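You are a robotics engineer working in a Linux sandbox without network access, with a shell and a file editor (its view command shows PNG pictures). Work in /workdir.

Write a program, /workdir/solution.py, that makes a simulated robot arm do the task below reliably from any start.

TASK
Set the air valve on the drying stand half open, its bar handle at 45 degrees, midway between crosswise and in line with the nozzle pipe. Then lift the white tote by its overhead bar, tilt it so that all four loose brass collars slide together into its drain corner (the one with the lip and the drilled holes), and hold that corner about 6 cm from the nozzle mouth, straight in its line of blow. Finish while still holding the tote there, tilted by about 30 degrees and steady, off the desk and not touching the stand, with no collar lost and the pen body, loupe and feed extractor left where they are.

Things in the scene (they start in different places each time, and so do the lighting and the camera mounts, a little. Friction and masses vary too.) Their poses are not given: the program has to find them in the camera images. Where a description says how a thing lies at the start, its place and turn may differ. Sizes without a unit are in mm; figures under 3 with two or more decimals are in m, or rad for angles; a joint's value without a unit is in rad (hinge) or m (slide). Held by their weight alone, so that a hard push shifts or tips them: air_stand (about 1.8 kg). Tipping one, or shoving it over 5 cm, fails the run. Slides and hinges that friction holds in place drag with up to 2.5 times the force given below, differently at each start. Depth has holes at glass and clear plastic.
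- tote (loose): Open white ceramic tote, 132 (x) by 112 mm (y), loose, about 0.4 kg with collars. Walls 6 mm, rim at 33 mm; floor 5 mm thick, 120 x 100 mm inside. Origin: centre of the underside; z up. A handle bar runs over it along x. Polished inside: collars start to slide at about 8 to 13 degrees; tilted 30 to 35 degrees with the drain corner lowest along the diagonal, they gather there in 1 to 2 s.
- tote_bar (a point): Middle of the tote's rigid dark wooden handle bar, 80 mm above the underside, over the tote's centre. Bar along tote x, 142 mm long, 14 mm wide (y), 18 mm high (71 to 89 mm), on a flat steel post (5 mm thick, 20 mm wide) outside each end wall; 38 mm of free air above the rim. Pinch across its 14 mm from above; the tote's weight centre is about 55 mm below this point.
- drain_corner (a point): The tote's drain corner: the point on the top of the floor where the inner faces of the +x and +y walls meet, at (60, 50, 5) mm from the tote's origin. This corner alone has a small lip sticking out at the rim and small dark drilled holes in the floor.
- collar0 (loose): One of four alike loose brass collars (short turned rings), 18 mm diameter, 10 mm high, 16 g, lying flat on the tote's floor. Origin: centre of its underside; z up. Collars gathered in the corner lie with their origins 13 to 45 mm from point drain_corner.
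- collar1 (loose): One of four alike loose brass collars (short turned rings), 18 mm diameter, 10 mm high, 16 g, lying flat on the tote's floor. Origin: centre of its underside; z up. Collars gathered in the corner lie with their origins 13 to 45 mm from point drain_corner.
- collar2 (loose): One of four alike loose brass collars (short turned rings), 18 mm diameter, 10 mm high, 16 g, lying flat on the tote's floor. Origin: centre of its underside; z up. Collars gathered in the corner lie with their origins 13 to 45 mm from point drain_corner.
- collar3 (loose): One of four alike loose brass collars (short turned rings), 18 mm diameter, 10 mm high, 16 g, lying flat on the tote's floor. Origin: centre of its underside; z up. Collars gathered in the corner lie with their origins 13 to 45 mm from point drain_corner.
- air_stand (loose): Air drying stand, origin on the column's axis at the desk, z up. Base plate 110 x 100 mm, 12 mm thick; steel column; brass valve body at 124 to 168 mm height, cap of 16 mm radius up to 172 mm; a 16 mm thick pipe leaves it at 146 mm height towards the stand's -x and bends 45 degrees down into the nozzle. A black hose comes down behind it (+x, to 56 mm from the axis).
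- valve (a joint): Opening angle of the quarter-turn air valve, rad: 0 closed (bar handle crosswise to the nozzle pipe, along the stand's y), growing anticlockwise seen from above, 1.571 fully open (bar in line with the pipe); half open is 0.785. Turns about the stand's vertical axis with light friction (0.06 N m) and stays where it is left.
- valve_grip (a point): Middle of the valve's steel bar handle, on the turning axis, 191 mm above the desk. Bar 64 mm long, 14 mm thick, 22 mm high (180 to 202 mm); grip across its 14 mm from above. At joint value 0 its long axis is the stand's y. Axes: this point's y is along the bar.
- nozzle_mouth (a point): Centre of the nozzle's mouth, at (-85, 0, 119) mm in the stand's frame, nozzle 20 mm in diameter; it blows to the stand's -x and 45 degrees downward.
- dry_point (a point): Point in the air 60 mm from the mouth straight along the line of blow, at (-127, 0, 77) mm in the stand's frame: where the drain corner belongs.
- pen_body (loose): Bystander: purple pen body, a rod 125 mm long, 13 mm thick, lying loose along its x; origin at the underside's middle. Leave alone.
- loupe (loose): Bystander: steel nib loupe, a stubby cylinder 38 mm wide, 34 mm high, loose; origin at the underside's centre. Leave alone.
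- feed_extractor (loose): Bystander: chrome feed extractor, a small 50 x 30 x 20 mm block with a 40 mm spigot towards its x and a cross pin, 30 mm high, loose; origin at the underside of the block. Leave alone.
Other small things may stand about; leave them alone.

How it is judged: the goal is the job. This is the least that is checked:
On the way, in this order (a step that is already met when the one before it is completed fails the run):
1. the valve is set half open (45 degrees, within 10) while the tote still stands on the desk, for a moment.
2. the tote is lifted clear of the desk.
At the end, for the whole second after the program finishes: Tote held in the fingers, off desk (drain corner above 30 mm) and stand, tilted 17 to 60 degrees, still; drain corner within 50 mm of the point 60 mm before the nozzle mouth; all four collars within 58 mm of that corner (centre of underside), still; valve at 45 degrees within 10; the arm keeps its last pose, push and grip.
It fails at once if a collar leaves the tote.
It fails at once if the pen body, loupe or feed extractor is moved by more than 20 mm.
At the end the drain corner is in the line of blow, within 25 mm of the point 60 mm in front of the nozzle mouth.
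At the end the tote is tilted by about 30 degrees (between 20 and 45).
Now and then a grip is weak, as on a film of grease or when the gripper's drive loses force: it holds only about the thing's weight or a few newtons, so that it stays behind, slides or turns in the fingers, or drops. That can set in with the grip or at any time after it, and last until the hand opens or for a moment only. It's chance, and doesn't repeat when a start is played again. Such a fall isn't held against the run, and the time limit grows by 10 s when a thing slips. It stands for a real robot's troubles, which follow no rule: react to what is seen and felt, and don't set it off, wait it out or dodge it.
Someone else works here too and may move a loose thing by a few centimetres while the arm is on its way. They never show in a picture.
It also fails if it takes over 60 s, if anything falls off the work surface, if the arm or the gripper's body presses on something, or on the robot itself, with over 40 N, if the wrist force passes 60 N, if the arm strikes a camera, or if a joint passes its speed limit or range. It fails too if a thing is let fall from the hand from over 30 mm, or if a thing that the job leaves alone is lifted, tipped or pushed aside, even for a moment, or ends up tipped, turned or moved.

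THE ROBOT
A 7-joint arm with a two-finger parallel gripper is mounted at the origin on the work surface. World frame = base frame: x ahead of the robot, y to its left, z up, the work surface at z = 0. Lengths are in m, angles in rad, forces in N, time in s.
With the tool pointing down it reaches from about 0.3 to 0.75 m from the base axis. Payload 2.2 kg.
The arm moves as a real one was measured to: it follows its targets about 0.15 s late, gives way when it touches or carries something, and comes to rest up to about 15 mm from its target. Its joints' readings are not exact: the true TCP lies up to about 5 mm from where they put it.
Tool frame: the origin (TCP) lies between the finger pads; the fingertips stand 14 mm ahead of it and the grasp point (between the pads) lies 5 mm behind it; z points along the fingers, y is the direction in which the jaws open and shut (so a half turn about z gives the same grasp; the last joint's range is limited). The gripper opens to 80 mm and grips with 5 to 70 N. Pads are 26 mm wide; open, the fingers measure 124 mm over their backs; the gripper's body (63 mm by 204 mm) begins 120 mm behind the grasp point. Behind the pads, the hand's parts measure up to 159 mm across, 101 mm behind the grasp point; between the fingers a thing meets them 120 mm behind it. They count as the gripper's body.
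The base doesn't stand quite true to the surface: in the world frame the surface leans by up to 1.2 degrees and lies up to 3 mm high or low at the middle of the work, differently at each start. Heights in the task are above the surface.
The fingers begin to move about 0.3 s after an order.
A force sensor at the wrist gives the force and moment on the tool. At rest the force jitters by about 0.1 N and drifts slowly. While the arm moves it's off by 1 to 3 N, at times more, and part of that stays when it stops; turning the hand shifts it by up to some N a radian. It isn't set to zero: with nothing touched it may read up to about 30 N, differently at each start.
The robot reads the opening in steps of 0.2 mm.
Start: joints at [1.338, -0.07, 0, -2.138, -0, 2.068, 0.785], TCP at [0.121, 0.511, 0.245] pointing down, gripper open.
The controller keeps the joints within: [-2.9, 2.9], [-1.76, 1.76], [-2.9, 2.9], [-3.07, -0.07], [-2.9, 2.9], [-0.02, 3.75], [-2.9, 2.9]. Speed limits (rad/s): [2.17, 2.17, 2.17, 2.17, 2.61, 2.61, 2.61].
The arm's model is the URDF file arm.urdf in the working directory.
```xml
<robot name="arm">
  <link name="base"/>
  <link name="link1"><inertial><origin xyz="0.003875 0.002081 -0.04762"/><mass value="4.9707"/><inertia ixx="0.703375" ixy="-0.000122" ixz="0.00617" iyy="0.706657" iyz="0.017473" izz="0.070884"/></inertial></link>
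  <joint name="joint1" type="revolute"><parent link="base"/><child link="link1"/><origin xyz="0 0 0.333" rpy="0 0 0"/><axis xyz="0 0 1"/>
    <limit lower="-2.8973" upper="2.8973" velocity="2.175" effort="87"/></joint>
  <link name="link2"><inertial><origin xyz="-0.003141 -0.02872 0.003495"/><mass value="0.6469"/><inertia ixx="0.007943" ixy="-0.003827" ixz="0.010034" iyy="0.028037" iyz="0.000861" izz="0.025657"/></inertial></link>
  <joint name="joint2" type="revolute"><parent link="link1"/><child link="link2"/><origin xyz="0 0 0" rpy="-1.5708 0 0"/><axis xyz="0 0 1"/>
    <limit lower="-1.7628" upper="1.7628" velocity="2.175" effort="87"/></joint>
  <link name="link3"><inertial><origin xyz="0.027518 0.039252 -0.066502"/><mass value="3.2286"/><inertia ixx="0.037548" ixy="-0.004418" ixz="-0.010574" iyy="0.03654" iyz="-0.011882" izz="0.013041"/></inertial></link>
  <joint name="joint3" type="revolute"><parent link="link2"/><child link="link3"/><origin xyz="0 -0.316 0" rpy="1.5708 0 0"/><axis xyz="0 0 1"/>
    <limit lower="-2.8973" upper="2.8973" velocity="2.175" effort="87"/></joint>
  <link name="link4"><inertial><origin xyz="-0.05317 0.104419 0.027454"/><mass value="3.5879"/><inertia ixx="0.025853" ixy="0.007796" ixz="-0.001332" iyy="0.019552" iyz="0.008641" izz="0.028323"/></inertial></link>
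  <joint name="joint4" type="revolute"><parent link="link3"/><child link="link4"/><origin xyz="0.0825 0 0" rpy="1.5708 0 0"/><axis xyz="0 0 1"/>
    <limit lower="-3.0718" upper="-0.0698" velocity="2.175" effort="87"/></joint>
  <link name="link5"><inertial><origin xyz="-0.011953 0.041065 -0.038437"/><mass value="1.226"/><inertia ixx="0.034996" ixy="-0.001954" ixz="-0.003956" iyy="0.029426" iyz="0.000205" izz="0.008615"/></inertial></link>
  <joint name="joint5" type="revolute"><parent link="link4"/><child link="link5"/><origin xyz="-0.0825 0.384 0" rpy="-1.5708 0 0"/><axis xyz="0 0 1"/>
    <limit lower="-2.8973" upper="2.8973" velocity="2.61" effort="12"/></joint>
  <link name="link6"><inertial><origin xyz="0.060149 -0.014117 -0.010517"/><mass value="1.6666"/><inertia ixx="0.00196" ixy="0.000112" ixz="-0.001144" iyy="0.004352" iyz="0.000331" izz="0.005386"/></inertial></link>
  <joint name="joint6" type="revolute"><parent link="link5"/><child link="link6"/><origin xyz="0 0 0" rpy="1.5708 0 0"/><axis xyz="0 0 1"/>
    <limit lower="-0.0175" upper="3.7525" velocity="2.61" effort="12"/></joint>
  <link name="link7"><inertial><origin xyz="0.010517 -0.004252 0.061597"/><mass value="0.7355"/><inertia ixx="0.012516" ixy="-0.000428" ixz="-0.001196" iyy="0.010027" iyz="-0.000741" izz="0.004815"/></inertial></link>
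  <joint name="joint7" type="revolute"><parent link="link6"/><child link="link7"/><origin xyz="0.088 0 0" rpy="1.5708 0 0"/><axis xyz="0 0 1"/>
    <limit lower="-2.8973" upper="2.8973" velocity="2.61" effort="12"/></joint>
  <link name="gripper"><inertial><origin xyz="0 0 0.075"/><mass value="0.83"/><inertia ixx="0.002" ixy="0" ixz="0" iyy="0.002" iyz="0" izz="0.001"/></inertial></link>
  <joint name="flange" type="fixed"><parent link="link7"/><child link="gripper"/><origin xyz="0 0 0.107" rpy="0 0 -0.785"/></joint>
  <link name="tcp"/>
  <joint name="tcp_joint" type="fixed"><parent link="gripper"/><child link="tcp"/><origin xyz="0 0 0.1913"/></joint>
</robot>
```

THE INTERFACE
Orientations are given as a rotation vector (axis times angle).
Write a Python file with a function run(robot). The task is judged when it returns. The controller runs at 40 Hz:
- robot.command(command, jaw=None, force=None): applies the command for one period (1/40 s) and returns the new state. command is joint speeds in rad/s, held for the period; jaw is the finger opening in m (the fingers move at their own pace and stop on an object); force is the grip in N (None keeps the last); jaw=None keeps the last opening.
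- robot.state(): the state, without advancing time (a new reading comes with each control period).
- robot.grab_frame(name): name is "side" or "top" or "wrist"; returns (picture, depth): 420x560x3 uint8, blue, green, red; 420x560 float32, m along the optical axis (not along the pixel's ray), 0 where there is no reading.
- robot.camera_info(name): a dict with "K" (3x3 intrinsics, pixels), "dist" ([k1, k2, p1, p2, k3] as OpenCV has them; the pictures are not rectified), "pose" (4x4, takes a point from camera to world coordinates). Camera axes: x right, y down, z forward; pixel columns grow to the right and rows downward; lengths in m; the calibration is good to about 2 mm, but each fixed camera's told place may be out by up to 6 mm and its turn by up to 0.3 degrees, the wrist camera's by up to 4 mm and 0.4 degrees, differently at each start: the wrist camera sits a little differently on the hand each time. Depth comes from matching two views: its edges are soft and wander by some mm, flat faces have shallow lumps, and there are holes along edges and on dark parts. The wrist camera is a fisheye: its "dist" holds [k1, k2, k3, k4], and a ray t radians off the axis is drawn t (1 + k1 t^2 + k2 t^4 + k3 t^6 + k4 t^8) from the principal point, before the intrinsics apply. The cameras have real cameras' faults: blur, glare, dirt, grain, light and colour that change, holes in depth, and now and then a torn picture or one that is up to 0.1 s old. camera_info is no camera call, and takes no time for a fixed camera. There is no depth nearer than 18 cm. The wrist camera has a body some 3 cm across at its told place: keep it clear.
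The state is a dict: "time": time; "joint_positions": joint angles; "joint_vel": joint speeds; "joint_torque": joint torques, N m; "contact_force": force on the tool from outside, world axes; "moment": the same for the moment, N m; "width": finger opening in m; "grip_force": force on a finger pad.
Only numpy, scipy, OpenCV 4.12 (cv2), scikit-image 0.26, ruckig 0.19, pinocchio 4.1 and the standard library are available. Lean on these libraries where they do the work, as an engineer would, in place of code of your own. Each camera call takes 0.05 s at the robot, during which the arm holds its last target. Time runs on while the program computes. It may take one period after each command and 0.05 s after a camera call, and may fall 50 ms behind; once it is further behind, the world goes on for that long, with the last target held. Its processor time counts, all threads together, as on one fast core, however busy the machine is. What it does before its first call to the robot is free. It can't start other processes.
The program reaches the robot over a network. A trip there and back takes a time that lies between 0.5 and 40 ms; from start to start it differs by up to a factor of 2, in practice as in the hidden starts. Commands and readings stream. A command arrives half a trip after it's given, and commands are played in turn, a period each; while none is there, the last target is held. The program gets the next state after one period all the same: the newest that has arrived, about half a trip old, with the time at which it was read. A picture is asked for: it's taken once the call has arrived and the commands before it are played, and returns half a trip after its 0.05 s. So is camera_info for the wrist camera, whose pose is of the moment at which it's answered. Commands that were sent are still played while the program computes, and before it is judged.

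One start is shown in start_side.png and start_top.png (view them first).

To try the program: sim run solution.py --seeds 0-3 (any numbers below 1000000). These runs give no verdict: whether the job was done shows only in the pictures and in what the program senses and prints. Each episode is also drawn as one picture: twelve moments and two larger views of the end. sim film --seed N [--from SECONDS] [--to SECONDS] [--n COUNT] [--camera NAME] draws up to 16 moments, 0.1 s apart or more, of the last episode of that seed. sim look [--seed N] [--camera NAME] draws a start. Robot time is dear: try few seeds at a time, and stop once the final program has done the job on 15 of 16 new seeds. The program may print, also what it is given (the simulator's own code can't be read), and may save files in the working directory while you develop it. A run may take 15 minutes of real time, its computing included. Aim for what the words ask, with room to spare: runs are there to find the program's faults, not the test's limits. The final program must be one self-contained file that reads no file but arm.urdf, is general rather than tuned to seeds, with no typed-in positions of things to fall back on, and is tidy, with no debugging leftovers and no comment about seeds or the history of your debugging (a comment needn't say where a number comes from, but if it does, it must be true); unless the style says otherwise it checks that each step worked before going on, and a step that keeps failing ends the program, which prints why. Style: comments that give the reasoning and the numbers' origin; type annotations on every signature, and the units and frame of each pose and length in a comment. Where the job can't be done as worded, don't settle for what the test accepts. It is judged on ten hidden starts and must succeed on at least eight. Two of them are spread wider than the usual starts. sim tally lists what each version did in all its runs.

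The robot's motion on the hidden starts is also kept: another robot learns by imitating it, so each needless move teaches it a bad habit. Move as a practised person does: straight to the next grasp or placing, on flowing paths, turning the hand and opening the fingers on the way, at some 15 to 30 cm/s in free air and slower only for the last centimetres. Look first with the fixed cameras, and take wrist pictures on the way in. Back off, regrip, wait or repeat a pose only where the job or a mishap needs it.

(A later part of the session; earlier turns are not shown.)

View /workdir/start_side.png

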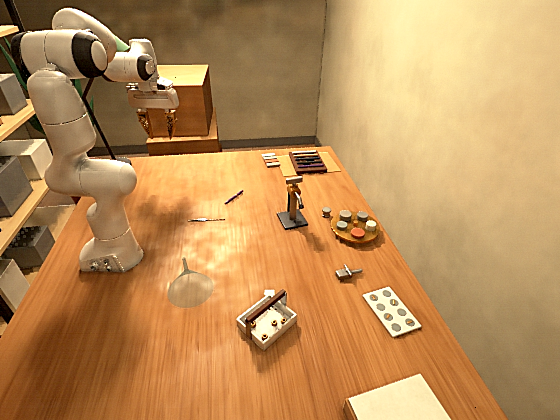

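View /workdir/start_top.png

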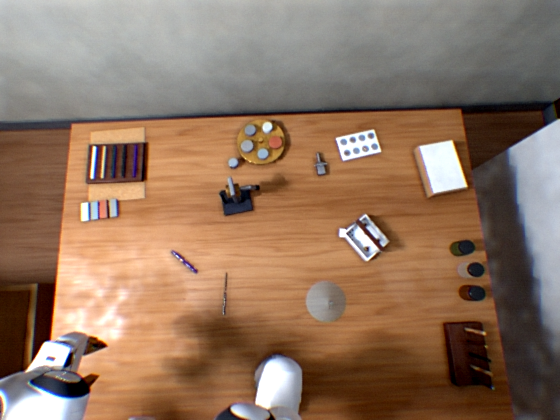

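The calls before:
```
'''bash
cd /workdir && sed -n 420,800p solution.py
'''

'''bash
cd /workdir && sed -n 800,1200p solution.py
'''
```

```text
        contrast = cv2.absdiff(smooth, background).sum(2) / (background.sum(2) + 30.0)
        return self.camera.cast(contrast > 0.15)


def locate(shape: Shape, points: Array, guess: Array, yaw_range: float) -> tuple[Array, Array]:
    """Rough frame of a thing on the desk, within yaw_range (rad) of a guessed frame, and the points
    that rise from the desk round it. Points in m, world."""
    points = around(points, guess[:3, 3], 0.25)
    desk = desk_frame(points)
    centre = to_local(desk, guess[:3, 3])
    points = around(to_local(desk, points), centre, shape.RADIUS)
    points = points[points[:, 2] > 0.008]
    yaws = yaw_of(guess) + ALL_YAWS
    frame = shape.search(points, centre, yaws[abs(wrap(ALL_YAWS)) <= yaw_range])
    return desk @ frame, to_parent(desk, points)


def centre_on_bar(points: Array, bar: Array, length: float) -> Array | None:
    """A frame on a bar's top face, x along it, moved onto the face's middle line; None if too little shows.

    A fit of solids leaves a millimetre or two of play, since depth loses the face's edges. It loses
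    both alike, so the middles of slices across the face do better. Points and length in m, world.
    """
    local = to_local(bar, points)
    face = local[(abs(local[:, 2]) < 0.005) & (abs(local[:, 1]) < 0.014) & (abs(local[:, 0]) < length / 2 - 0.004)]
    slices = np.floor(face[:, 0] / 0.004)
    middles = []
    for index in np.unique(slices):
        along, across, _ = face[slices == index].T
        if len(across) >= 15 and 0.010 < np.ptp(across) < 0.019:  # neither half hidden nor smeared
            middles.append((along.mean(), across.mean()))
    if len(middles) < 6:
        return None
    slope, offset = np.polyfit(*np.transpose(middles), 1)
    return bar @ frame_of((0, offset, 0), (0, 0, np.arctan(slope)))


def handle_frame(stand: Array, valve: float, height: float) -> Array:
    """Frame on the valve's axis at a height (m, stand frame), x along the handle at its angle (rad)."""
    return stand @ frame_of((0, 0, height), (0, 0, valve - np.pi / 2))


def locate_stand(points: Array, guess: Array, yaw_range: float) -> tuple[Array, float | None]:
    """The stand's frame, within yaw_range (rad) of a guessed one, and the valve's angle (rad; None if
    the handle is hidden), from wrist points (m, world)."""
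    stand, points = locate(STAND, points, guess, yaw_range)
    stand = refine(stand_distance, points[to_local(stand, points)[:, 2] < 0.176], stand, UPRIGHT, 0.001)
    if STAND.coverage(points, stand, 0.007) < 0.3:
        raise Mishap("the stand doesn't fit the wrist picture")
    top = around(to_local(stand, points), np.zeros(2), 0.038)
    top = top[abs(top[:, 2] - 0.202) < 0.005]
    valve = min(np.radians(np.arange(-45, 135, 3.0)), key=lambda angle: handle_distance(top, angle).clip(0).sum())
    handle = centre_on_bar(points, handle_frame(stand, valve, 0.202), 0.064)
    if handle is None:
        return stand, None
    valve = yaw_of(np.linalg.inv(stand) @ handle) + np.pi / 2
    return handle @ np.linalg.inv(handle_frame(np.eye(4), valve, 0.202)), valve


class PlateFit:
    """Finds the stand by its base plate alone, all that shows in depth once the hand is on the handle or
    at the nozzle. The plate's outline is slid about until it best parts the points at its height from
    those on the bare desk."""

    def __init__(self, points: Array, stand: Array) -> None:
        """From wrist points (m, world) round the stand's last known frame."""
        desk = desk_frame(around(points, stand[:3, 3], 0.25))
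        points = around(points, stand[:3, 3], 0.12)
        self.points = points[to_local(desk, points)[:, 2] < 0.018]
        self.on_plate = to_local(desk, self.points)[:, 2] > 0.006  # half its thickness
        if self.on_plate.sum() < 200:
            raise Mishap("the stand's base plate isn't in view")

    def best(self, stand: Array, shift: float, turn: float) -> tuple[Array, float]:
        """The best frame within a shift (m) and a turn (rad) of the given one, and the points that it
        leaves on the wrong side, as a share of those on the plate."""
        x, y, _ = to_local(stand, self.points).T
        edge = np.maximum(abs(x - PLATE_OFFSET) - 0.055, abs(y) - 0.050)
        near = thin(np.flatnonzero(abs(edge) < shift + 0.06 * turn), 800)  # points that the outline can cross
        points, on_plate = self.points[near], self.on_plate[near]
        steps, yaws = np.linspace(-shift, shift, 21), np.linspace(-turn, turn, 17)
        wrong = []
        for yaw in yaws:
            x, y, _ = to_local(stand @ frame_of(turn=(0, 0, yaw)), points).T
            within_x, within_y = abs(x - PLATE_OFFSET - steps[:, None]) < 0.055, abs(y - steps[:, None]) < 0.050
            wrong.append(on_plate.sum() + (within_x * np.where(on_plate, -1.0, 1.0)) @ within_y.T)
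        wrong = np.array(wrong)
        k, i, j = np.nonzero(wrong <= wrong.min() + 2)  # near ties are averaged
        frame = stand @ frame_of(turn=(0, 0, yaws[k].mean())) @ frame_of((steps[i].mean(), steps[j].mean(), 0))
        return frame, float(wrong.min() / max(on_plate.sum(), 1))


def stand_turn(points: Array, stand: Array) -> float:
    """How far (rad) the stand has turned from its last known frame, from wrist points (m, world)."""
    plate = PlateFit(points, stand)
    rough = plate.best(stand, 0.020, np.radians(24))[0]
    fine, wrong = plate.best(rough, 0.006, np.radians(5))
    if wrong > 0.2:
        raise Mishap("the stand's base plate doesn't fit the wrist picture")
    return wrap(yaw_of(fine) - yaw_of(stand))


def moved_stand(points: Array, stand: Array) -> Array | None:
    """The stand's new frame, only if wrist points (m, world) plainly show that it has left its last known one."""
    try:
        plate = PlateFit(points, stand)
    except Mishap:
        return None
    unmoved = plate.best(stand, 0.008, np.radians(3))[1]  # about the error of a picture taken on the move
    moved, wrong = plate.best(stand, 0.050, np.radians(20))
    return moved if unmoved > 2 * wrong + 0.08 else None


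def locate_tote(points: Array, guess: Array) -> Array:
    """The frame of the tote on the desk from wrist points (m, world)."""
    tote, points = locate(TOTE, points, guess, np.radians(90))
    tote = refine(tote_distance, points, tote, UPRIGHT, 0.001)
    bar = centre_on_bar(points, tote @ frame_of((0, 0, 0.089)), 0.130)
    if bar is not None:
        tote = bar @ frame_of((0, 0, -0.089))
    if TOTE.coverage(points, tote, 0.007) < 0.4:
        raise Mishap("the tote doesn't fit the wrist picture")
    here, opposite = lip_counts(points, tote)
    return tote @ HALF_TURN if opposite > 40 + 3 * here else tote


def locate_held_tote(points: Array, expected: Array) -> Array:
    """The held tote's frame from wrist points (m); points, expected frame and result all in tool axes."""
    points = around(points[points[:, 2] < 0.13], np.zeros(2), 0.13)
    sample = thin(points, 250)
    # Between flat pads the bar can only pivot about the jaws' axis or slide.
    trials = [frame_of((0, 0, sag), (0, pivot, 0)) @ expected
              for pivot in np.radians(np.arange(-36, 37, 6.0)) for sag in (-0.008, 0.0, 0.010)]
    tote = min(trials, key=lambda frame: np.minimum(abs(tote_distance(to_local(frame, sample))), 0.01).sum())
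    tote = refine(tote_distance, points, tote, ANY_WAY, 0.001)
    if np.sum(abs(tote_distance(to_local(tote, points))) < 0.003) < 600:
        raise Mishap("the tote isn't seen in the hand")
    return tote


def stray_wall(points: Array) -> str | None:
    """The wall ("x" or "y", by its normal) by which a collar lies too far out; points in m, tote frame.

    Collars may line up in single file, which leaves the fourth 63 mm from the corner. The bar and the
    fingers hide much of the floor, but not the fourth's place at either wall. The third's far edge is at 54 mm.
    """
    tops = points[(abs(points[:, 2] - 0.015) < 0.004) & (abs(points[:, 0]) < 0.057) & (abs(points[:, 1]) < 0.049)]
    far = outside(tops, DRAIN_CORNER, 0.0575)
    if len(far) < 10:
        return None
    to_wall = DRAIN_CORNER[:2] - np.median(far[:, :2], 0)
    return "x" if to_wall[0] < to_wall[1] else "y"


# ------------------------------------------------------------------------------------------ motion

@dataclass
class Stroke:
    """One straight change of pose, with its speed rising and falling along half cosines."""

    change: Array  # difference of two poses
    start: float  # s, on the arm's path clock
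    duration: float  # s
    ramp: float  # s, to speed up and to slow down

    @staticmethod
    def of(change: Array, speed: float, start: float = 0.0) -> Stroke:
        """The quickest gentle stroke within a speed (m/s), from a start time (s)."""
        cruise = max(np.linalg.norm(change[:3]) / speed, np.linalg.norm(change[3:5]) / LEAN_RATE,
                     abs(change[5]) / YAW_RATE, 0.05)
        ramp = min(0.5, 0.2 + 1.2 * speed, np.sqrt(0.5 * cruise))  # longer from a higher speed, against overshoot
        return Stroke(change, start, max(cruise, ramp) + ramp, ramp)

    def at(self, time: float) -> Array:
        """The part of the change that is done at a time (s)."""
        def covered(elapsed: float) -> float:
            """Way since the start of a ramp, in s at full speed."""
            rising = min(max(elapsed, 0.0), self.ramp)
            return (rising - np.sin(np.pi * rising / self.ramp) * self.ramp / np.pi) / 2 + max(elapsed - self.ramp, 0)

        cruise = self.duration - self.ramp
        return self.change * (covered(time - self.start) - covered(time - self.start - cruise)) / cruise


@dataclass
class View:
    """One look of the wrist camera."""

    points: Array  # m, tool axes
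    tool: Array  # the tool's frame at that moment

    def world_points(self) -> Array:
        """The depth points (m, world)."""
        return to_parent(self.tool.astype(np.float32), self.points)


class Arm:
    """Plays strokes, trims out the arm's sag and friction, and takes wrist pictures."""

    LAG = 7  # periods by which the arm's readings trail its targets
    TRIM_LIMIT = np.array([0.02, 0.02, 0.02, 0.06, 0.06, 0.12])  # m and rad, in a pose's order
    MODEL = pin.buildModelFromUrdf("arm.urdf")
    DATA = MODEL.createData()
    TCP = MODEL.getFrameId("tcp")

    def __init__(self, robot: Any) -> None:
        self.robot = robot
        self.camera = Camera(robot, "wrist")
        self.state = robot.state()
        self.joints = np.array(self.state["joint_positions"])  # rad, the controller's target
        self.mount = np.linalg.inv(self.tool()) @ self.camera.info["pose"]  # camera to tool axes
        self.origin = pose_of(self.tool())  # the pose that the strokes are added to
        self.strokes: list[Stroke] = []
        self.clock = 0.0  # s of path played; it stands still during pictures
        self.recent = deque([self.origin] * self.LAG, self.LAG)
        self.trim = np.zeros(6)  # added to the pose to bring the measured one onto the path
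        self.trimming = True  # off when the hand has to be quite still
        self.anchor: Array | None = None  # while the hand grips a thing on the desk: the force (N, world) read before
        self.jaw, self.force = JAW_OPEN, VALVE_FORCE

    def forward(self, joints: Array) -> Array:
        """The tool's frame at these joint angles (rad)."""
        pin.framesForwardKinematics(self.MODEL, self.DATA, joints)
        return self.DATA.oMf[self.TCP].homogeneous

    def inverse(self, pose: Array, joints: Array, rounds: int = 2) -> Array:
        """Joint angles (rad) for a pose, near the given ones; the spare freedom keeps the elbow up."""
        goal = tool_frame(pose)
        for _ in range(rounds):
            tool = self.forward(joints)
            error = np.r_[goal[:3, 3] - tool[:3, 3], pin.log3(goal[:3, :3] @ tool[:3, :3].T)]
            jacobian = pin.computeFrameJacobian(self.MODEL, self.DATA, joints, self.TCP, pin.LOCAL_WORLD_ALIGNED)
            solver = jacobian.T @ np.linalg.inv(jacobian @ jacobian.T + 1e-4 * np.eye(6))
            upright = -np.eye(7)[2] * joints[2] * min(0.5, 10 * np.linalg.norm(error))  # only while it moves
            joints = np.clip(joints + solver @ (error - jacobian @ upright) + upright,
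                             self.MODEL.lowerPositionLimit + 0.06, self.MODEL.upperPositionLimit - 0.06)
        return joints

    def can_reach(self, pose: Array) -> bool:
        """Whether the joints can go from the path's end to a pose within their ranges."""
        joints = self.joints
        for between in np.linspace(self.goal(), pose, 8):
            joints = self.inverse(between, joints, 3)
        return bool(abs(self.forward(joints) - tool_frame(pose)).max() < 0.002)

    def tool(self) -> Array:
        """The tool's measured frame."""
        return self.forward(np.asarray(self.state["joint_positions"]))

    def pose(self) -> Array:
        """The measured pose."""
        return pose_of(self.tool())

    def pose_at(self, time: float) -> Array:
        """The path's pose at a time (s) on its clock."""
        return self.origin + sum(stroke.at(time) for stroke in self.strokes)

    def goal(self) -> Array:
        """The pose at which the path ends."""
        return self.origin + sum(stroke.change for stroke in self.strokes)

    def remaining(self) -> float:
        """Time (s) until the path ends."""
        return max([stroke.start + stroke.duration - self.clock for stroke in self.strokes], default=0.0)

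    def move(self, pose: Array, speed: float, overlap: float = 0.0) -> None:
        """Extend the path to a pose at a speed (m/s), starting overlap (s) before its present end."""
        start = self.clock + max(self.remaining() - overlap, 0.0)
        self.strokes.append(Stroke.of(pose - self.goal(), speed, start))

    def halt(self) -> None:
        """Drop the rest of the path. The arm's lag softens the stop."""
        self.origin, self.strokes = self.pose_at(self.clock), []

    def trim_rate(self, pose: Array) -> Array:
        """How fast (m/s, rad/s) to change the trim while the path is at a pose."""
        # The lag is known only roughly, so the error counts less the faster the hand goes.
        pace = np.linalg.norm((pose - self.recent[0]) * (1, 1, 1, 0.1, 0.1, 0.1)) / (self.LAG * PERIOD)
        rate = (self.recent[0] - self.pose()) * 3.0 / (1 + (pace / 0.04) ** 2)
        if self.anchor is not None:
            # 5 N sideways at the handle rocks the stand, so give way to more than the sensor's drift.
            pull = (self.state["contact_force"] - self.anchor)[:2]
            rate[:5] = 0
            rate[:2] = 0.007 * pull * max(0.0, 1 - 1.5 / max(np.linalg.norm(pull), 1e-9))
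        return rate

    def step(self) -> None:
        """Play one period."""
        self.clock += PERIOD
        self.origin = self.origin + sum(s.change for s in self.strokes if s.start + s.duration <= self.clock)
        self.strokes = [s for s in self.strokes if s.start + s.duration > self.clock]
        pose = self.pose_at(self.clock)
        if self.trimming:
            self.trim = np.clip(self.trim + self.trim_rate(pose) * PERIOD, -self.TRIM_LIMIT, self.TRIM_LIMIT)
        self.recent.append(pose)
        speeds = (self.inverse(pose + self.trim, self.joints) - self.joints) / PERIOD
        speeds /= max(1.0, np.max(abs(speeds) / (0.75 * self.MODEL.velocityLimit)))
        self.joints = self.joints + speeds * PERIOD
        self.state = self.robot.command(speeds, jaw=self.jaw, force=self.force)

    def play(self, until: float = 0.0, watch: Callable[[], None] = lambda: None) -> None:
        """Play the path until this much (s) of it is left; if negative, for that long after its end.
        After each period, watch may raise a Mishap."""
        end = self.clock + self.remaining() - until
        while self.clock < end:
            self.step()
            watch()

    def wait(self, done: Callable[[], bool], timeout: float) -> bool:
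        """Play until done, for at most timeout (s); whether it was."""
        for _ in range(round(timeout / PERIOD)):
            if done():
                return True
            self.step()
        return done()

    def look(self) -> View:
        """Take a wrist picture."""
        before = self.state
        points = self.camera.grab()[2]
        self.state = self.robot.state()
        # The picture is taken as the call arrives, 0.05 s before the reading that comes back with it.
        share = np.clip(1 - 0.05 / max(self.state["time"] - before["time"], 0.05), 0, 1)
        joints = (1 - share) * before["joint_positions"] + share * self.state["joint_positions"]
        self.recent.extend([self.recent[-1]] * round((self.state["time"] - before["time"]) / PERIOD))
        return View(to_parent(self.mount.astype(np.float32), points), self.forward(joints))

    def see(self, read: Callable[[View], Result]) -> Result:
        """What read makes of a wrist picture. A torn or spoilt one is taken again, twice at most."""
        for _ in range(2):
            try:
                return read(self.look())
            except Mishap:
                self.step()
        return read(self.look())


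# ---------------------------------------------------------------------------------------- grasping

def attempt(what: str, action: Callable[[], Result]) -> Result:
    """The action's result, after trying it again on each mishap; a Failure if it keeps going wrong."""
    for _ in range(TRIES):
        try:
            return action()
        except Mishap as mishap:
            print(f"{what}: {mishap}")
    raise Failure(f"{what} went wrong {TRIES} times")


def raised(pose: Array, rise: float, back: float = 0.0) -> Array:
    """The pose moved up by rise (m) and by back (m) away from the camera's side of the hand."""
    return pose + (-back * np.cos(pose[5]), -back * np.sin(pose[5]), rise, 0, 0, 0)


def viewpoint(grasp: Array) -> Array:
    """The pose for the last look before a grasp pose: the fingertips are about 2 cm over the bar, and
    far enough back along it that their shadow in the depth picture misses most of it."""
    return raised(grasp, 0.046, 0.022)


def approach(arm: Arm, grasp: Array) -> None:
    """Go to the viewpoint of a grasp pose with the hand open, coming in from above."""
    arm.jaw = JAW_OPEN
    here, view = arm.goal(), viewpoint(grasp)
    if np.linalg.norm((view - here)[:2]) < 0.09:
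        if here[2] < view[2] - 0.01:  # the fingers may be beside the bar: out of there first
            arm.move(raised(here, view[2] - here[2]), CARRY_SPEED)
        arm.move(view, NEAR_SPEED, overlap=0.2)
        arm.play()
        arm.wait(lambda: arm.state["width"] > 0.9 * JAW_OPEN, 1.5)
        return
    # Sideways motion ends 0.3 s before the descent does, so that a late picture can't mislead across the bar.
    arm.move(raised(view, max(here[2] - view[2], 0.025)), FREE_SPEED, overlap=0.35)
    descent = Stroke.of(view - arm.goal(), CARRY_SPEED)
    arm.move(view, CARRY_SPEED, overlap=min(descent.duration - 0.3, arm.remaining() / 2))
    arm.play(0.17)  # the picture is taken before the hand has stopped, so that it need not


def close_in(arm: Arm, guess: Array, sight: Callable[[Array], tuple[Array, bool]]) -> Array:
    """Approach a guessed grasp pose and return the one seen from there.
```

```text

    From wrist points (m, world), sight gives the grasp pose and whether the view was a full one.
    """
    for _ in range(TRIES):
        approach(arm, guess)
        grasp, full = arm.see(lambda view: sight(view.world_points()))
        if grasp[2] < guess[2] - 0.006:  # on the way down, a stale picture makes things seem too low
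            grasp, full = arm.see(lambda view: sight(view.world_points()))
        if full:
            return grasp
        guess = grasp  # it has been moved partly out of sight: look again from right above it
    raise Mishap("no steady view of the bar")


def holds_bar(arm: Arm) -> bool:
    """Whether the fingers are as far apart as a bar flat between them; a firm grip sinks in by 3 mm."""
    return BAR_WIDTH - 0.005 < arm.state["width"] < BAR_WIDTH + 0.0015


def release(arm: Arm) -> None:
    """Open the fingers and wait until they are off the bar."""
    arm.jaw = JAW_OPEN
    if not arm.wait(lambda: arm.state["width"] > BAR_WIDTH + 0.002, 1.5):
        raise Failure("the fingers don't open")
    arm.anchor = None


def pinch(arm: Arm, grasp: Array, force: float) -> None:
    """From the viewpoint, go down to a grasp pose and close the fingers on the bar with a force (N)."""
    free = np.array(arm.state["contact_force"])

    def watch() -> None:
        """Stop if the fingers land on something. Motion alone shifts the reading by 3 N and more."""
        if np.linalg.norm(arm.state["contact_force"] - free) > 9.0:
            raise Mishap("the fingers met something on the way down")

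    try:
        change = viewpoint(grasp) - arm.goal()
        if np.linalg.norm(change[:2]) > 0.018 or abs(change[5]) > 0.35:  # the thing was moved: get over it first
            arm.move(viewpoint(grasp), NEAR_SPEED, overlap=0.2)
        arm.move(grasp, NEAR_SPEED, overlap=0.45)
        arm.play(0.5, watch)
        arm.jaw, arm.force = 0.0, force  # they take about 1 s to get to the bar; the hand is there first
        arm.play(0.0, watch)
        arm.wait(lambda: arm.state["width"] < BAR_WIDTH + 0.014, 1.5)
        arm.anchor = np.array(arm.state["contact_force"])
        if not arm.wait(lambda: holds_bar(arm) and arm.state["grip_force"] > 0.7 * force, 0.8):
            raise Mishap(f"no firm grip ({arm.state['width'] * 1000:.0f} mm, {arm.state['grip_force']:.0f} N)")
    except Mishap:
        arm.halt()
        release(arm)
        raise


# ------------------------------------------------------------------------------------------ the job

class Job:
    """The steps of the task, and what is known of the scene between them."""

    def __init__(self, robot: Any) -> None:
        self.robot = robot
        self.cameras = cycle(("top", "side"))  # the side camera is the poorer one, and only stands in
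        self.scene, self.stand, self.tote = attempt("finding the things", self.first_look)  # frames, as last seen
        self.arm = Arm(robot)
        # rad that the stand's yaw may be out: from the side, the nozzle and the hose look alike.
        self.yaw_doubt = np.radians(50) if self.scene.camera.name == "top" else np.pi
        self.valve = np.radians(10)  # rad; until the wrist camera has seen it: closed or a little open
        self.gripped = np.eye(4)  # the tote's frame in tool axes as it was meant to be gripped
        self.held = np.eye(4)  # and as it was last seen in the hand
        self.heading = 0.0  # rad, from the stand's x to the tilted tote's way downhill
        # m, world: what the carried tote has to clear. Glare makes holes in depth too, so those at the
        # nozzle, where the tote must go anyway, aren't taken for glass.
        solids = outside(outside(self.scene.solids(), self.tote[:3, 3], 0.11), self.stand[:3, 3], 0.11)
        glass = outside(self.scene.glassware(), to_parent(self.stand, DRY_POINT), 0.22)
        self.clutter = np.vstack([thin(solids, 1500), thin(glass[np.hypot(*glass[:, :2].T) < 0.9], 300)])

    def survey(self) -> Survey:
        """A look from the fixed camera whose turn it is."""
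        return Survey(Camera(self.robot, next(self.cameras)))

    def first_look(self) -> tuple[Survey, Array, Array]:
        """A survey, with the stand's and the tote's frames in it."""
        scene = self.survey()
        return scene, scene.stand(), scene.tote()

    # The valve.

    def valve_grasp(self, valve: float) -> Array:
        """The pose that holds the handle at an angle (rad), with the camera on the side away from the base."""
        halfway = handle_frame(self.stand, HALF_OPEN / 2, VALVE_TCP_HEIGHT)
        # The half of the circle that keeps the last joint well inside its range all through the turn.
        flip = np.eye(4) if -2.1 < wrap(yaw_of(halfway) - middle_yaw(halfway[:3, 3])) < np.pi - 2.1 else HALF_TURN
        return pose_of(handle_frame(self.stand, valve, VALVE_TCP_HEIGHT) @ flip @ POINT_DOWN)

    def sight_valve(self, points: Array) -> tuple[Array, bool]:
        """Update the stand and valve from wrist points (m, world); the grasp pose, and whether the handle showed."""
        stand, valve = locate_stand(points, self.stand, self.yaw_doubt)
        self.tote[2, 3] += stand[2, 3] - self.stand[2, 3]  # the fixed camera's error in height is much the same there
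        self.stand = stand
        self.yaw_doubt = np.radians(34)
        self.valve = self.valve if valve is None else valve
        return self.valve_grasp(self.valve), valve is not None

    def gauge_valve(self, view: View) -> float:
        """The gripped handle's angle (rad): the hand's yaw against the stand's, which may have turned with it."""
        turn = stand_turn(view.world_points(), self.stand)
        self.stand = self.stand @ frame_of(turn=(0, 0, turn))
        return wrap(yaw_of(view.tool) - yaw_of(self.stand) + np.pi / 2, np.pi)

    def set_valve(self) -> None:
        """Turn the handle to half open and let go."""
        arm = self.arm
        grasp = close_in(arm, self.valve_grasp(self.valve), self.sight_valve)
        if abs(self.valve - HALF_OPEN) < VALVE_TOLERANCE:  # an earlier try did it, but couldn't confirm it
            return
        pinch(arm, grasp, VALVE_FORCE)
        # The valve's drag can spin the whole stand on the desk, so the hand presses it down as it turns.
        arm.move(raised(grasp, -VALVE_PRESS), NEAR_SPEED)
        arm.move(raised(self.valve_grasp(HALF_OPEN), -VALVE_PRESS), NEAR_SPEED, overlap=0.4)
        try:
            for _ in range(TRIES):
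                arm.play(-0.1)
                arm.wait(lambda: abs(arm.state["joint_vel"][6]) < 0.15, 0.4)
                if not holds_bar(arm):
                    raise Mishap("the handle has twisted in the fingers")
                self.valve = arm.see(self.gauge_valve)
                if abs(self.valve - HALF_OPEN) < VALVE_TOLERANCE:
                    return
                arm.move(arm.goal() + (0, 0, 0, 0, 0, HALF_OPEN - self.valve), NEAR_SPEED)
            raise Mishap(f"it stays at {np.degrees(self.valve):.0f} degrees")
        finally:
            # The press is undone while the fingers are slow to stir, and the rise gathers pace as they part.
            arm.move(raised(arm.goal(), VALVE_PRESS), CARRY_SPEED)
            arm.move(raised(arm.goal(), 0.055), CARRY_SPEED, overlap=0.12)
            release(arm)

    # The tote.

    def drying_frame(self, heading: float) -> Array:
        """The tote's frame with its drain corner at the dry point and lowest along the diagonal, which
        points at the stand but for a heading (rad). Tilted that way, collars come in along both walls."""
        return (frame_of(to_parent(self.stand, DRY_POINT), (0, 0, yaw_of(self.stand) + heading))
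                @ frame_of(turn=(0, TILT, 0)) @ frame_of(turn=(0, 0, -DIAGONAL)) @ frame_of(-DRAIN_CORNER))

    def drying_pose(self, heading: float, back: float = 0.0) -> Array:
        """The hand's pose that puts the held tote there, or short of it by back (m) along the stand's x."""
        pose = pose_of(self.drying_frame(heading) @ np.linalg.inv(self.held))
        pose[:2] -= back * self.stand[:2, 0]
        return pose

    def tote_grasp(self) -> Array:
        """The pose that holds the tote's bar. The camera goes over the drain corner's end if the last joint allows."""
        grip = frame_of((0, 0, TOTE_TCP_HEIGHT)) @ POINT_DOWN

        def twist(hold: Array) -> float:
            """The last joint's greatest turn (rad) from mid-range, here and at the nozzle."""
            poses = [pose_of(tote @ hold) for tote in (self.tote, self.drying_frame(0.0))]
            return max(abs(pose[5] - middle_yaw(pose)) for pose in poses)

        if twist(grip) > max(2.5, twist(HALF_TURN @ grip)):
            grip = HALF_TURN @ grip
        self.held = self.gripped = np.linalg.inv(grip)
        return pose_of(self.tote @ grip)

    def sight_tote(self, points: Array) -> tuple[Array, bool]:
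        """Update the tote from wrist points (m, world); the grasp pose, for which any fit will do."""
        self.tote = locate_tote(points, self.tote)
        return self.tote_grasp(), True

    def clearance(self, *corners: Array) -> float:
        """Least distance (m) from the hand and the held tote to anything else, along straight legs between poses."""
        obstacles = np.vstack([to_parent(self.stand, STAND_OUTLINE), self.clutter])
        poses = [pose for start, end in pairwise(corners)
                 for pose in np.linspace(start, end, 3 + int(np.linalg.norm((end - start)[:3]) / 0.025))]
        local = np.vstack([to_local(tool_frame(pose), around(obstacles, pose, 0.2)) for pose in poses])
        return float(np.minimum(hand_distance(local), tote_distance(to_local(self.held, local))).min(initial=1.0))

    def plan_carry(self, grasp: Array) -> tuple[float, Array, Array]:
        """From the grasp pose: the heading (rad), the pose to lift to and the pose short of the nozzle to carry to.

        The lowest and straightest clear way is taken, since a tote that slips should not fall far.
        """
        ways = []
        for heading in np.radians([0, -25, 25, -50, 50]):
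            end = self.drying_pose(heading)
            if not self.arm.can_reach(end):
                continue
            for rise, back in product((0.070, 0.115, 0.160, 0.040), (0.04, 0.09)):  # m
                top, short = raised(grasp, rise), self.drying_pose(heading, back)
                ways.append((self.clearance(raised(grasp, 0.04), top, short, end), (heading, top, short)))
                if ways[-1][0] > 0.015:
                    return ways[-1][1]
        room, way = max(ways, key=lambda way: way[0], default=(0.0, None))
        if room <= 0:
            raise Failure("there is no clear way to the nozzle within the arm's reach")
        return way

    def watch_grip(self) -> None:
        """Raise a Mishap as soon as the fingers tell of a failing grip."""
        if not holds_bar(self.arm):
            raise Mishap("the bar is slipping from between the pads")
        if self.arm.state["grip_force"] < 0.3 * TOTE_FORCE:
            raise Mishap("the grip has gone weak")

    def hold(self, time: float) -> None:
        """Finish the path and hold still for a time (s), watching the grip."""
        self.arm.play(-time, self.watch_grip)

    def check_in_hand(self) -> View:
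        """Update how the tote sits in the hand, and return the view that told; a Mishap if it has slipped far."""
        view, self.held = self.arm.see(lambda view: (view, locate_held_tote(view.points, self.gripped)))
        sag = to_parent(self.held, np.array([0, 0, TOTE_TCP_HEIGHT]))[2]
        if turn_between(self.held, self.gripped) > np.radians(8) or sag > 0.011:  # by then the bar is at the tips
            raise Mishap("the tote has turned or slid in the fingers")
        return view

    def follow_stand(self, view: View) -> None:
        """Update the stand if a view taken at rest shows that somebody has moved it."""
        moved = moved_stand(view.world_points(), self.stand)
        if moved is not None:
            print("the stand has been moved")
            self.stand = moved

    def carry(self, grasp: Array) -> None:
        """From the grasp pose, lift the tote, tilt it on the way and bring its corner to the dry point."""
        arm = self.arm
        self.heading, top, short = self.plan_carry(grasp)
        arm.anchor = None
        arm.move(top, CARRY_SPEED)
        arm.move(short, CARRY_SPEED, overlap=0.4)
        arm.play(0.3, self.watch_grip)
        if moved_stand(self.check_in_hand().world_points(), self.stand) is not None:
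            self.hold(0.4)  # a stale picture taken on the move looks just the same, so ask again at rest
            self.follow_stand(arm.look())
        arm.move(self.drying_pose(self.heading), NEAR_SPEED, overlap=0.35)

    def regather(self, wall: str) -> None:
        """Break up a file of collars along a wall: away from the nozzle, tip it into the next corner and back."""
        arm = self.arm
        downhill = np.radians(-60 if wall == "y" else 150)  # in the tote's frame
        # Turning the hand by as much as the downhill side changes keeps its lean, and so its reach, as it is.
        for (back, rise), share in product(((0.09, 0.03), (0.14, 0.07)), (0.0, 0.5, 1.0)):  # m, and of that turn
            clear = raised(self.drying_pose(self.heading, back), rise)
            tipped = clear.copy()
            tipped[3:5] = TILT * np.array([-np.sin(downhill), np.cos(downhill)]) * np.sign(self.gripped[0, 0])
            tipped[5] += share * (DIAGONAL - downhill)
            if arm.can_reach(tipped) and self.clearance(arm.goal(), clear, tipped) > 0.01:
                for pose in (clear, tipped, clear, self.drying_pose(self.heading)):
                    arm.move(pose, CARRY_SPEED, overlap=0.25)
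                return
        raise Failure("the collars lie in a file, and there is no room to tip them out of it")

    def settle(self) -> tuple[float, float]:
        """Check, and mend, the tote's place and the collars' until two looks in a row agree that all is well.

        Returns the drain corner's distance (m) from the dry point and the tote's tilt (rad).
        """
        arm = self.arm
        earlier: Array | None = None  # how the tote sat in the hand at the last look, if it was in place then
        earlier_wall, regathered = None, 0
        for _ in range(4 * TRIES):
            arm.trimming = earlier is None  # once in place, come to a dead stop
            self.hold(0.35)
            view = self.check_in_hand()
            self.follow_stand(view)
            tote = view.tool @ self.held
            miss = float(np.linalg.norm(to_parent(tote, DRAIN_CORNER) - to_parent(self.stand, DRY_POINT)))
            tilt = float(np.arccos(tote[2, 2]))
            wall = stray_wall(to_local(self.held, view.points))
            if miss > 0.009 or abs(tilt - TILT) > np.radians(3):
                arm.move(self.drying_pose(self.heading), NEAR_SPEED)
                earlier = None
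            elif earlier is None or wall != earlier_wall:  # one look can't tell a file from collars still sliding
                earlier, earlier_wall = self.held, wall
            elif wall is not None:
                if regathered == TRIES:
                    raise Failure("the collars keep lining up in a file")
                print("the collars lie in a file")
                self.regather(wall)
                earlier, regathered = None, regathered + 1
            elif turn_between(self.held, earlier) < np.radians(2) and abs(self.held[2, 3] - earlier[2, 3]) < 0.0015:
                return miss, tilt
            else:  # it may be creeping in the fingers
                earlier = self.held
        raise Failure("the tote doesn't settle at the nozzle")

    def on_desk(self, place: Array, yaw: float) -> Array:
        """Frame on the desk's plane, as high as the tote last stood, at a place (x, y; m, world) and yaw (rad)."""
        normal = self.scene.desk[:3, 2]
        height = self.tote[2, 3] - normal[:2] @ (place - self.tote[:2, 3]) / normal[2]
        return frame_of((*place, height), lean_of(normal)) @ frame_of(turn=(0, 0, yaw))

    def free_spot(self, start: Array) -> Array:
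        """The first bare place (x, y) on the desk from start (x, y) back to where the tote stood; m, world."""
        home = self.tote[:2, 3]
        marks = outside(self.scene.marks(), home, 0.11)
        taken = np.vstack([marks, self.clutter, to_parent(self.stand, STAND_OUTLINE)])
        return next((place for place in np.linspace(start, home, 12) if len(around(taken, place, 0.11)) < 3), home)

    def put_down(self) -> None:
        """After a slip: set the tote on the desk if it is still in the fingers, open them, and note where it is."""
        arm = self.arm

        def lost() -> bool:
            """Whether the fingers have closed on nothing."""
            return arm.state["width"] < BAR_WIDTH - 0.006

        arm.halt()
        arm.trimming = True
        tote = arm.tool() @ self.held
        if not arm.wait(lost, 0.1):
            at_nozzle = np.linalg.norm((tote - self.stand)[:2, 3]) < 0.25
            place = self.free_spot(tote[:2, 3] - 0.04 * at_nozzle * self.stand[:2, 0])
            # An upright hand lets a loose tote hang level, and the desk levels one that is stuck askew.
            here = arm.goal()
            down = np.r_[self.on_desk(place, 0.0)[:3, 3] + (0, 0, TOTE_TCP_HEIGHT), 0, 0, here[5]]
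            arm.move(raised(down, np.clip(here[2] - down[2], 0, 0.07)), CARRY_SPEED)
            arm.move(raised(down, -0.003), NEAR_SPEED, overlap=0.3)
            hanging = arm.state["contact_force"][2]
            while arm.remaining() > 0 and not lost() and arm.state["contact_force"][2] < hanging + 15:
                arm.step()
                tote = arm.tool() @ self.held
            arm.halt()
        self.tote = self.on_desk(tote[:2, 3], yaw_of(tote))
        release(arm)

    def dry_tote(self) -> tuple[float, float]:
        """Pick the tote up and hold it in the line of blow. Returns what settle does."""
        arm = self.arm
        try:
            grasp = close_in(arm, self.tote_grasp(), self.sight_tote)
        except Mishap:  # it isn't where it should be: lift the hand out of the fixed cameras' way and ask them
            arm.move(np.r_[arm.goal()[:2], 0.27, arm.goal()[3:]], FREE_SPEED)
            arm.play()
            self.tote = attempt("finding the tote", lambda: self.survey().tote())
            raise
        pinch(arm, grasp, TOTE_FORCE)
        try:
            self.carry(grasp)
            return self.settle()
        except Mishap:
            self.put_down()
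            raise


def run(robot: Any) -> None:
    """Do the job, or print why it can't be done."""
    try:
        job = Job(robot)
        attempt("setting the valve", job.set_valve)
        miss, tilt = attempt("presenting the tote", job.dry_tote)
    except Failure as failure:
        print(f"Stopped: {failure}.")
    else:
        print(f"Done, as far as the cameras tell: valve at {np.degrees(job.valve):.0f} degrees, tote tilted by "
              f"{np.degrees(tilt):.0f} degrees, drain corner {miss * 1000:.0f} mm from the dry point.")
```

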